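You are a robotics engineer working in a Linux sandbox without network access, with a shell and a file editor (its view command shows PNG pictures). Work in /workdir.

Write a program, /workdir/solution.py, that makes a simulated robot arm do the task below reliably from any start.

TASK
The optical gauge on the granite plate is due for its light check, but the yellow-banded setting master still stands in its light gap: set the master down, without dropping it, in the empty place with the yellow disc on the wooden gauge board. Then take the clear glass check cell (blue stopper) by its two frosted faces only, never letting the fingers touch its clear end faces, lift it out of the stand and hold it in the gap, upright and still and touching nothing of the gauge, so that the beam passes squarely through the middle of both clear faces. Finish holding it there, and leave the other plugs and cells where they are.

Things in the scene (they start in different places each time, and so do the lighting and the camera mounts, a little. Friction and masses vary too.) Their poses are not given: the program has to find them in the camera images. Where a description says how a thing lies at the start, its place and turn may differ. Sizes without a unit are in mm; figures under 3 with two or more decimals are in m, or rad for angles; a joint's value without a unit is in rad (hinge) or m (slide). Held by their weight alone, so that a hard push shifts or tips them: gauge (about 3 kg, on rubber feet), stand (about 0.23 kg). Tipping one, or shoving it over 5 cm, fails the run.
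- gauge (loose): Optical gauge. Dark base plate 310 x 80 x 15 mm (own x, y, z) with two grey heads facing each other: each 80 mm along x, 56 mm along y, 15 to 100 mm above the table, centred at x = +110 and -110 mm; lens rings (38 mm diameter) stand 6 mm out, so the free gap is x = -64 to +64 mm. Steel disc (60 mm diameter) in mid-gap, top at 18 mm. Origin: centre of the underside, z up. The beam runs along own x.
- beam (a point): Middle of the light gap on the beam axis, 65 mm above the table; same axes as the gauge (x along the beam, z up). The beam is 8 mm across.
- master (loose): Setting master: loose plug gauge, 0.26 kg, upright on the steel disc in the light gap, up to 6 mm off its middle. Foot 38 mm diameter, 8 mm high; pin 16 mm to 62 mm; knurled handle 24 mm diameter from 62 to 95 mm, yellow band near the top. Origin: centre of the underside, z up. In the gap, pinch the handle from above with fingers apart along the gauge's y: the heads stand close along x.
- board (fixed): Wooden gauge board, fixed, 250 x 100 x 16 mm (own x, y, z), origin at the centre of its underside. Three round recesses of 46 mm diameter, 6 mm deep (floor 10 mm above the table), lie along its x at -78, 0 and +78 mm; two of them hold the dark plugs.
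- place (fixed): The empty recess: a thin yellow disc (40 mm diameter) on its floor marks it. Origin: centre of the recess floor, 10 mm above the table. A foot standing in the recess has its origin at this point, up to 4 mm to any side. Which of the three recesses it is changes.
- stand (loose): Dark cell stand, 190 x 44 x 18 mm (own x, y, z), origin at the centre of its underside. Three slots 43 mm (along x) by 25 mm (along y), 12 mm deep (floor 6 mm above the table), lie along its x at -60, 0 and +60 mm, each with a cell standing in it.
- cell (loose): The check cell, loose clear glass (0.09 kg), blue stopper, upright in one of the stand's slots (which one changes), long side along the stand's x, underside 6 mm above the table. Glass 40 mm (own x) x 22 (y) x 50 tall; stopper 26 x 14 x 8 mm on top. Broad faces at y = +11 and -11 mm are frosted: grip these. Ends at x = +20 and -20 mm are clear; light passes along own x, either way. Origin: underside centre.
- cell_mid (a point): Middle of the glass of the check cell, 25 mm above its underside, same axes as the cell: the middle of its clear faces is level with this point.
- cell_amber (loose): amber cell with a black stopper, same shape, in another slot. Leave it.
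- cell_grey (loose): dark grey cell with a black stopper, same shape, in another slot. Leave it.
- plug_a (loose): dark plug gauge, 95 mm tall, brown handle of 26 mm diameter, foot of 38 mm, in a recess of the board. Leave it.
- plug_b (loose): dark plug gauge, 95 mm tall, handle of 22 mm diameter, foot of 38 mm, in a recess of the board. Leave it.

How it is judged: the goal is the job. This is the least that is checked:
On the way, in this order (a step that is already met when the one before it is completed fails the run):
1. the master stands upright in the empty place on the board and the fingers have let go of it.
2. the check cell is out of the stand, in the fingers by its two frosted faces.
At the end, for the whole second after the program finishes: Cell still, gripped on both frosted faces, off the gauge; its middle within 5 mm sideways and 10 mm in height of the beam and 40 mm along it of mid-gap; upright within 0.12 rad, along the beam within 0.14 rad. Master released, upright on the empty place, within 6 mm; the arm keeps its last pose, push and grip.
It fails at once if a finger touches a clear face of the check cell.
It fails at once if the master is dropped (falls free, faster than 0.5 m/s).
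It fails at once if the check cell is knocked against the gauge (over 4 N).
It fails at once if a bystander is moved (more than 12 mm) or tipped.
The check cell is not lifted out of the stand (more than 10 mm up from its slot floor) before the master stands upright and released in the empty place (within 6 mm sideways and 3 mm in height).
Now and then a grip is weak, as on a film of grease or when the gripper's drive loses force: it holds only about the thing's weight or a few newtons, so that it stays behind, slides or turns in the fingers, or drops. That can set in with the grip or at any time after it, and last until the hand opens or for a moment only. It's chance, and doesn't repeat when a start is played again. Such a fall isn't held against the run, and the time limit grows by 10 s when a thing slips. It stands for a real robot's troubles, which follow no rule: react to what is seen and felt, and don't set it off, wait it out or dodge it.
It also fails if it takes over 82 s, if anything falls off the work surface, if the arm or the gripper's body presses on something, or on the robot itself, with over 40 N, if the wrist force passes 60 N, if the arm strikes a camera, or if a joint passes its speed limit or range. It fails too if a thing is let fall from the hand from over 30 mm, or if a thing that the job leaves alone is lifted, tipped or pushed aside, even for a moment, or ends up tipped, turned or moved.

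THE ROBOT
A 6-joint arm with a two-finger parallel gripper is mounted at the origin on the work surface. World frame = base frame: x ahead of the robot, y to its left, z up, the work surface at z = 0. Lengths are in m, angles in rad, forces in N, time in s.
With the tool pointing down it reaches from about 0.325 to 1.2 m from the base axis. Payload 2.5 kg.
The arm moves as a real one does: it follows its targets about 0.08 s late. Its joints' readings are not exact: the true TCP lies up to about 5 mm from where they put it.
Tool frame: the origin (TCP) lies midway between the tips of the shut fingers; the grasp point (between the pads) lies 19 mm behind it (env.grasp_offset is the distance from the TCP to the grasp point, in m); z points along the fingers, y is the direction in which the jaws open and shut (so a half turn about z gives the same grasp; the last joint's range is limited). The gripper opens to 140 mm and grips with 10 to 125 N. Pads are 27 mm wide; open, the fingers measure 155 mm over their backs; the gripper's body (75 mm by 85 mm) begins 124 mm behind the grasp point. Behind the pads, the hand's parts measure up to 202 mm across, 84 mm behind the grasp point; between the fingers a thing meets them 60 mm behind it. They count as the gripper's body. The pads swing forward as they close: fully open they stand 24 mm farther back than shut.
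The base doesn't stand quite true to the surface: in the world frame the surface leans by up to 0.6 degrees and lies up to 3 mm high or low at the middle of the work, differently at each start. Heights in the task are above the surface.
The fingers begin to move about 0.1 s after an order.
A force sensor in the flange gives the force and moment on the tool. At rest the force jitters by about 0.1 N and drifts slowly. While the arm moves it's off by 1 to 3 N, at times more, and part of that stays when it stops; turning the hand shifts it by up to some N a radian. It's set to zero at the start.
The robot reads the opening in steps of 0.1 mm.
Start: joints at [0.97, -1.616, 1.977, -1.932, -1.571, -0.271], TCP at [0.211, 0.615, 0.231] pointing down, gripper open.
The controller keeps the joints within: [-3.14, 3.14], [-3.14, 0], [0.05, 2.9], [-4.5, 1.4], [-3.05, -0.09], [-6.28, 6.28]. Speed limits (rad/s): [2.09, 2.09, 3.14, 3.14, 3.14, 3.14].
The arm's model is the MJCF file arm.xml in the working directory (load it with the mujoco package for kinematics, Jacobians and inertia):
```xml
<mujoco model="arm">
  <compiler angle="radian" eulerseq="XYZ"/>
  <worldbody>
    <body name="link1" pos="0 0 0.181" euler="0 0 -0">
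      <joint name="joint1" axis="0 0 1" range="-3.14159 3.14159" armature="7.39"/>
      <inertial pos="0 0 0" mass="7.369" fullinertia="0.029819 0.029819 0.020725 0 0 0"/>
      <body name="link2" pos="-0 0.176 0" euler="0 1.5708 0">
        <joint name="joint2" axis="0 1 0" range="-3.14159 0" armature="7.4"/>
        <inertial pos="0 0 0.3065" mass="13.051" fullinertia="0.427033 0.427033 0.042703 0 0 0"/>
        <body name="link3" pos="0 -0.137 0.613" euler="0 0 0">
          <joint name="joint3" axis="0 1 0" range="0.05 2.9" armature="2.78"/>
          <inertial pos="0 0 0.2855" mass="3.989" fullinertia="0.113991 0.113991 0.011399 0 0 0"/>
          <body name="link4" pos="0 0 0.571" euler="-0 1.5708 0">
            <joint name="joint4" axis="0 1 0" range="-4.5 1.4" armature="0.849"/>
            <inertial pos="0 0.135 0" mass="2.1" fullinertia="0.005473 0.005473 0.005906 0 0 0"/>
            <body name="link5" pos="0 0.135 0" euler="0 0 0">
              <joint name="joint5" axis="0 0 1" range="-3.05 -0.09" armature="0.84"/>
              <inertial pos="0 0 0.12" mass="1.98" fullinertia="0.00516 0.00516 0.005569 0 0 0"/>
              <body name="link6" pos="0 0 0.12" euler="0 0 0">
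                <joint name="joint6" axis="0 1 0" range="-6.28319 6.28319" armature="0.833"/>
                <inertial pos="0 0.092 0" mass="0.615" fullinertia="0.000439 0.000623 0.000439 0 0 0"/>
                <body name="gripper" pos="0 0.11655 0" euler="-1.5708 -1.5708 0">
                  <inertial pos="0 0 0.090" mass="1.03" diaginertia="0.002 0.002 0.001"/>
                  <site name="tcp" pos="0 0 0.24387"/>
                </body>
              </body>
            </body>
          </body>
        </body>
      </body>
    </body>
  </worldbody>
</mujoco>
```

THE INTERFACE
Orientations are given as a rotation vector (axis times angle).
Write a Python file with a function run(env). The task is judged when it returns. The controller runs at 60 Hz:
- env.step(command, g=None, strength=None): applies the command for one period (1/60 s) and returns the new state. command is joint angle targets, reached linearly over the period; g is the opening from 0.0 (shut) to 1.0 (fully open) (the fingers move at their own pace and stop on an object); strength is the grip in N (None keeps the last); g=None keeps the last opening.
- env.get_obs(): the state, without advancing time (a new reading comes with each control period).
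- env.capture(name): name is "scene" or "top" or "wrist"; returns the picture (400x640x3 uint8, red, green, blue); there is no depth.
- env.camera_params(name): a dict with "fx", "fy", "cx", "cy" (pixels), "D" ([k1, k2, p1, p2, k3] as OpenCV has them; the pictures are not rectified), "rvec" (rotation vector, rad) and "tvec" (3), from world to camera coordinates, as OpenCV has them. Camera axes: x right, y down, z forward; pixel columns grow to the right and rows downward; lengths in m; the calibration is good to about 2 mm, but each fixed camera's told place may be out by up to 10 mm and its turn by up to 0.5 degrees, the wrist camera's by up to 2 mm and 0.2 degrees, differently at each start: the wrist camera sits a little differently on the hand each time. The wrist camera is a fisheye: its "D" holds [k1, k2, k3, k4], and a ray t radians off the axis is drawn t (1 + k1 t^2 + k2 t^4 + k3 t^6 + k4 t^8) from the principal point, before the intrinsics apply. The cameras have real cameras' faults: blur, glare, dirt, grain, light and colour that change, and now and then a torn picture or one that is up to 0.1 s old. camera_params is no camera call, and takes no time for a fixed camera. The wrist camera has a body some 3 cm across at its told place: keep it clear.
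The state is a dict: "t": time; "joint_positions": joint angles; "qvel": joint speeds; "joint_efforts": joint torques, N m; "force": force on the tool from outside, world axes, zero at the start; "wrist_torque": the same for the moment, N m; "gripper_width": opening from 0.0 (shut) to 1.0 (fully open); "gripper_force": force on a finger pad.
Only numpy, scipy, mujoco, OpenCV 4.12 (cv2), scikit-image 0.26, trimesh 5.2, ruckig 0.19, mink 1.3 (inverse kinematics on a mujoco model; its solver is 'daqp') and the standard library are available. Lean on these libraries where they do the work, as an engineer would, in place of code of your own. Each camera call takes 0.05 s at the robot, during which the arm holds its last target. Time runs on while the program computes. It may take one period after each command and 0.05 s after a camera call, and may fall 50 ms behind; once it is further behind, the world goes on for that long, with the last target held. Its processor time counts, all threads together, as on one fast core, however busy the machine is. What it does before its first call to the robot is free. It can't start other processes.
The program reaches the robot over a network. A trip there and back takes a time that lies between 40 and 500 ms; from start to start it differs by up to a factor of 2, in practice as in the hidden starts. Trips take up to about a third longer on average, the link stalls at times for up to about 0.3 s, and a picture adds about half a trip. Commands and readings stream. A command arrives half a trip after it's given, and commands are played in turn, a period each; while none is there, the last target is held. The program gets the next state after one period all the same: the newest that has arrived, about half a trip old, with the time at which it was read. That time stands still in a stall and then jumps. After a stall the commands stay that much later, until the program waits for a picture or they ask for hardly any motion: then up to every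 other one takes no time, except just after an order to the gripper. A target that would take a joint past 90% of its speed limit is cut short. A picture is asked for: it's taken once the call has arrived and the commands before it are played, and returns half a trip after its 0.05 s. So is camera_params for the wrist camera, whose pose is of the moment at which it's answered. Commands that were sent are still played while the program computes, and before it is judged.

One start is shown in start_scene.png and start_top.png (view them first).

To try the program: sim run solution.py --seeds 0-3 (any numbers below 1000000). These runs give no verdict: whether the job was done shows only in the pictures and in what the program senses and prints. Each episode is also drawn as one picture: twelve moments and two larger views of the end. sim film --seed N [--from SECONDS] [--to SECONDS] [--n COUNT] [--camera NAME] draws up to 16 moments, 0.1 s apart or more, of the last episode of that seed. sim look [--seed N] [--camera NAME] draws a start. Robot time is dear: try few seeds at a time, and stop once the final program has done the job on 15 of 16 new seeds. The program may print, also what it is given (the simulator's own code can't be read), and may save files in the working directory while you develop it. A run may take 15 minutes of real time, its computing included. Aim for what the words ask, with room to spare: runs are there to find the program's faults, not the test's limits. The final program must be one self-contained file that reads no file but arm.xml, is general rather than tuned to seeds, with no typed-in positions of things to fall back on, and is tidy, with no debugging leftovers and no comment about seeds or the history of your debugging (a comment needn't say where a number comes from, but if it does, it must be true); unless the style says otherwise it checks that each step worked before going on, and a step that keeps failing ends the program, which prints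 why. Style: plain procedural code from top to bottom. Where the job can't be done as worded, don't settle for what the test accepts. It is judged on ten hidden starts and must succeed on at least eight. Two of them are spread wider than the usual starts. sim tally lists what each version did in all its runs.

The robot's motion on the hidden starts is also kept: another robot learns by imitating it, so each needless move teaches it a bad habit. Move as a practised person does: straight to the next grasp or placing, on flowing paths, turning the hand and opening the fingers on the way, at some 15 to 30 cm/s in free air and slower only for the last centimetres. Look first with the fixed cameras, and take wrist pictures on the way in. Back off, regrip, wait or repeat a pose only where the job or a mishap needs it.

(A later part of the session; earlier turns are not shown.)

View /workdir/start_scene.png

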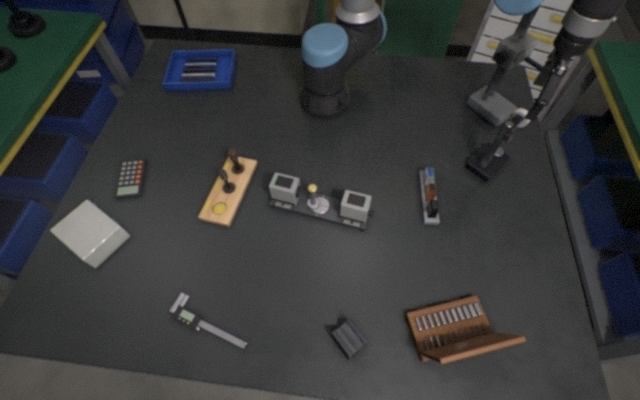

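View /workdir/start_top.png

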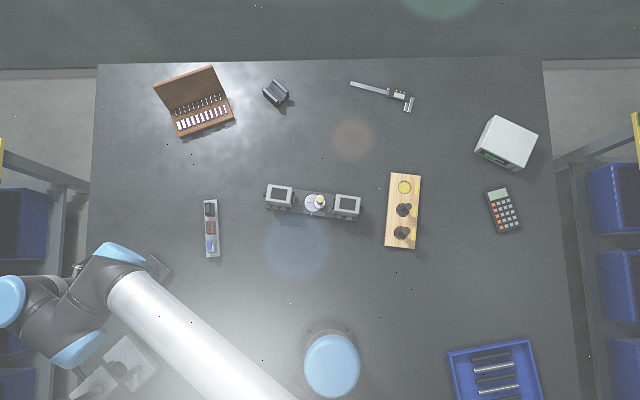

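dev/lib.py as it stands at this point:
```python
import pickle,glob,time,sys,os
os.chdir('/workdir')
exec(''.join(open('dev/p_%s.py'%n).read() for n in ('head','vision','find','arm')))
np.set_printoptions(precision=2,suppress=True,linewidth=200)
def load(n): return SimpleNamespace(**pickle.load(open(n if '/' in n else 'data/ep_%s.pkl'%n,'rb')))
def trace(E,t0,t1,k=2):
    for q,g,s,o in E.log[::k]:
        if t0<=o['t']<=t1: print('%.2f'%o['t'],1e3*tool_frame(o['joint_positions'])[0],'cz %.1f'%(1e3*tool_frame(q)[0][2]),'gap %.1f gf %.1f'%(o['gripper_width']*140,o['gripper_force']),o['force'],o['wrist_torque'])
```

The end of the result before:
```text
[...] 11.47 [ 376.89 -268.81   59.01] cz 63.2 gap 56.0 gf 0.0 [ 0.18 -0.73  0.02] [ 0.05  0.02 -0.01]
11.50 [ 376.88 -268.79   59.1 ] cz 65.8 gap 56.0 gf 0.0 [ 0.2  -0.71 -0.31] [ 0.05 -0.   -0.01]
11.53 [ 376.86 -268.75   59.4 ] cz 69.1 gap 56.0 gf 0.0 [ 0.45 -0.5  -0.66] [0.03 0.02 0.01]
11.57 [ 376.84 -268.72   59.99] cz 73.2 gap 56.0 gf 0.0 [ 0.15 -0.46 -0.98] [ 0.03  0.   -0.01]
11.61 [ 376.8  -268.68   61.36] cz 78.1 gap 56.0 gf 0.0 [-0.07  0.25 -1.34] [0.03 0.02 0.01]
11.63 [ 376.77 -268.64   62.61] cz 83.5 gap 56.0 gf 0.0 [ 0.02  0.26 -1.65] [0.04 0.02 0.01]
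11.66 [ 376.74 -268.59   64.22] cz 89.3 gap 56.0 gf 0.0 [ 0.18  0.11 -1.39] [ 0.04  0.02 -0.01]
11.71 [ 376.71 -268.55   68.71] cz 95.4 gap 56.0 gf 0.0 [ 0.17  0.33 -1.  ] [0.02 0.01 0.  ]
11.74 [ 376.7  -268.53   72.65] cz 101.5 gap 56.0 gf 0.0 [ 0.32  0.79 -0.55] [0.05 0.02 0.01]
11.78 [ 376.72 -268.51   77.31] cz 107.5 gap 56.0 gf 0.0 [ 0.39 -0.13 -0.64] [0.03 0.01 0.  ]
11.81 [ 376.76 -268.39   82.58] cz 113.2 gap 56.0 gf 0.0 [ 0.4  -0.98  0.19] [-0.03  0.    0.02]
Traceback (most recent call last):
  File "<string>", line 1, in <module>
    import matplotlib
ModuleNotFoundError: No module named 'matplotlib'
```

```bash
cd /workdir; cat > dev/f.py <<'E'
from lib import *
rows=[]
for n in sys.argv[1:]:
    E=load(n); r=[]
    for name,im,o,i in E.pics:
        if name=='wrist':
            a=im[160:250,280:355]; a=np.clip(a*(255/np.percentile(a,99.5)),0,255).astype(np.uint8); r.append(cv2.resize(a,None,fx=4,fy=4,interpolation=cv2.INTER_CUBIC))
    r=(r+[r[0]*0]*6)[:6]; rows.append(np.hstack(r))
cv2.imwrite('pics/o.png',np.vstack(rows)[...,::-1])
E
python dev/f.py 1_0 2_0 3_0
```

View /workdir/pics/o.png

View /workdir/pics/film_32_3.png

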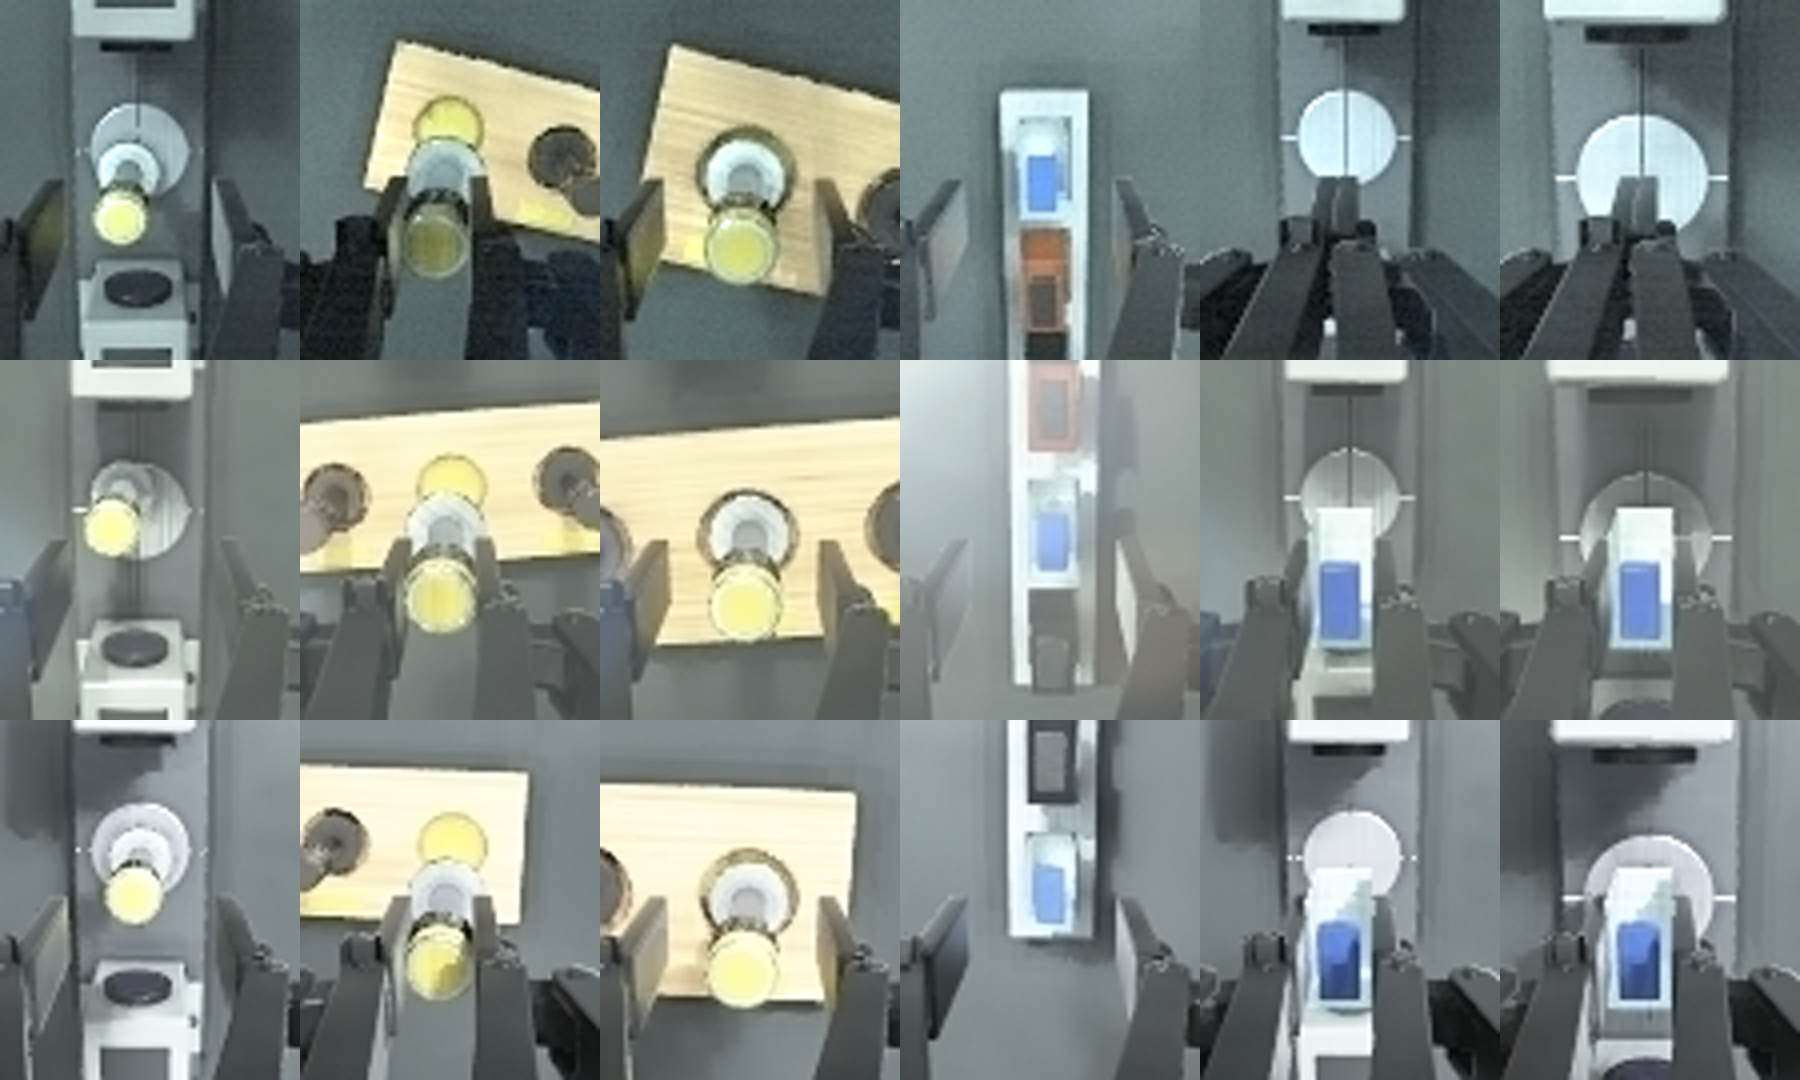

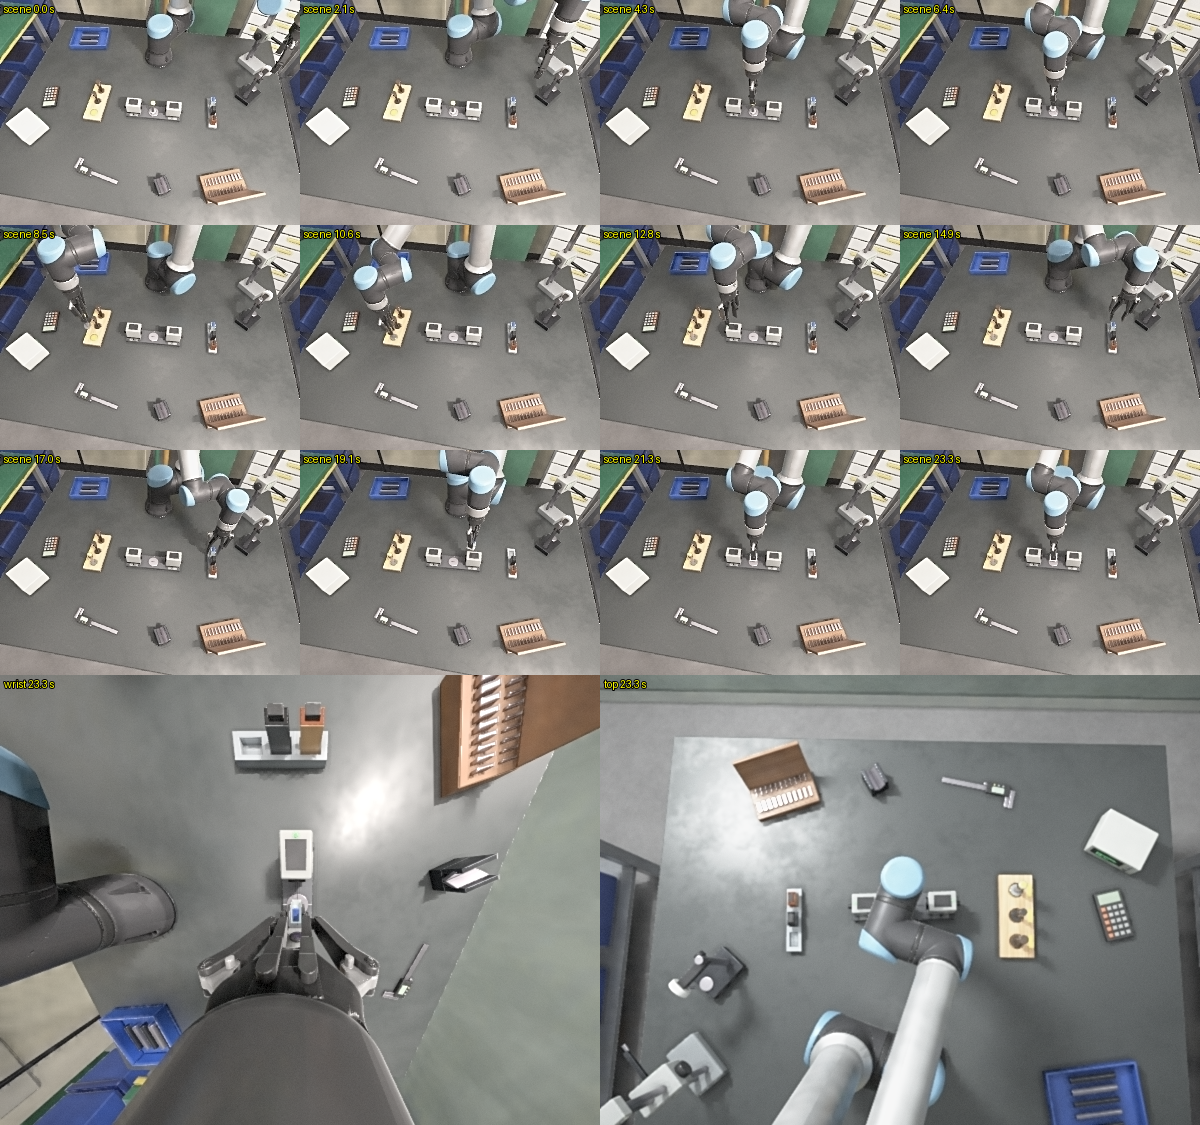

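```bash
cd /workdir; cat > dev/g.py <<'E'
from lib import *
def views(E):
    r=SimpleNamespace(); p,a=tool_frame(E.q0); w=E.params['wrist']; ca=Rotation.from_rotvec(w['rvec']).as_matrix().T
    ma=a.T@ca; m=a.T@(-ca@w['tvec']-p); out=[]
    for n,im,o,i in E.pics:
        v=make_view(im,E.params[n],n=='wrist'); p,a=tool_frame(o['joint_positions'])
        if n=='wrist': v.centre,v.axes=p+a@m,a@ma
        v.tool=np.append(p,np.arctan2(a[1,0],a[0,0])); v.gap=o['gripper_width']*.14; v.name=n; out.append(v)
    return out
if __name__=='__main__':
  for n in sys.argv[1:]:
    E=load(n); V=views(E); W=[v for v in V if v.fisheye]; print(n)
    for v in W:
        f,q=fit([v],finger_outline(v.gap),v.tool,[.003,.003,1e-5,1e-5],.004); print('  fing',1e3*turn(-v.tool[3])@(f-v.tool)[:3],'%.2f'%q,'%.1f'%(v.gap*1e3))
    for z in (.095,.091):
        f,q=fit([W[1]],circle(z,.024,YELLOW),offset(W[1].tool,z=-.058),[.01,.01,1e-5,1e-5],.008);print('  master',z,1e3*turn(-W[1].tool[3])@(f-W[1].tool)[:3],q)
    for v in W[4:]:
        f,q=fit([v],rectangle(0,.054,.028,.014,BLUE,8,5),offset(v.tool,z=-.021),[.01,.01,1e-5,1e-5],.008);print('  cell',1e3*turn(-v.tool[3])@(f-v.tool)[:3],q)
E
python dev/g.py 1_0 2_0 3_0
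```

```text
1_0
  fing [-0.46  1.57  0.  ] 0.88 56.0
  fing [ 0.9  1.9 -0. ] 1.00 22.6
  fing [-0.11  1.25 -0.  ] 0.94 56.0
  fing [-0.77  2.47  0.  ] 0.96 56.0
  fing [ 0.88  1.61 -0.  ] 1.00 0.0
  fing [0.77 1.86 0.  ] 1.00 0.0
  master 0.095 [  1.63   4.78 -58.  ] 0.38582410244030035
  master 0.091 [ -0.27   5.04 -58.  ] 0.373957233855614
  cell [  6.07 -11.89 -21.  ] 0.015146483760544853
  cell [  5.77 -12.52 -21.  ] 0.09048969765367534
2_0
  fing [-1.06  0.79 -0.  ] 0.70 56.0
  fing [ 0.11  0.22 -0.  ] 0.94 22.7
  fing [-0.61  0.07 -0.  ] 1.00 56.0
  fing [-0.45 -0.52 -0.  ] 0.65 56.0
  fing [-0.6   0.24 -0.  ] 0.91 21.1
  fing [-1.22  0.24  0.  ] 0.93 21.1
  master 0.095 [  4.25   0.53 -58.  ] 0.6666666666666666
  master 0.091 [  2.87   0.4  -58.  ] 0.7083333333333334
  cell [ -1.74   0.48 -21.  ] 1.0
  cell [ -1.75   0.69 -21.  ] 1.0
3_0
  fing [-0.86  0.35 -0.  ] 0.48 56.0
  fing [ 1.04  0.64 -0.  ] 0.94 22.6
  fing [ 0.58  0.93 -0.  ] 0.93 56.0
  fing [-0.45 -0.3  -0.  ] 1.00 56.0
  fing [ 1.49  1.07 -0.  ] 0.63 21.0
  fing [ 1.29  0.58 -0.  ] 0.75 21.0
  master 0.095 [  1.91   1.   -58.  ] 0.625
  master 0.091 [  0.39   0.93 -58.  ] 0.625
  cell [ -1.94   0.71 -21.  ] 0.9615384615384616
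  cell [ -1.86   0.67 -21.  ] 1.0
```

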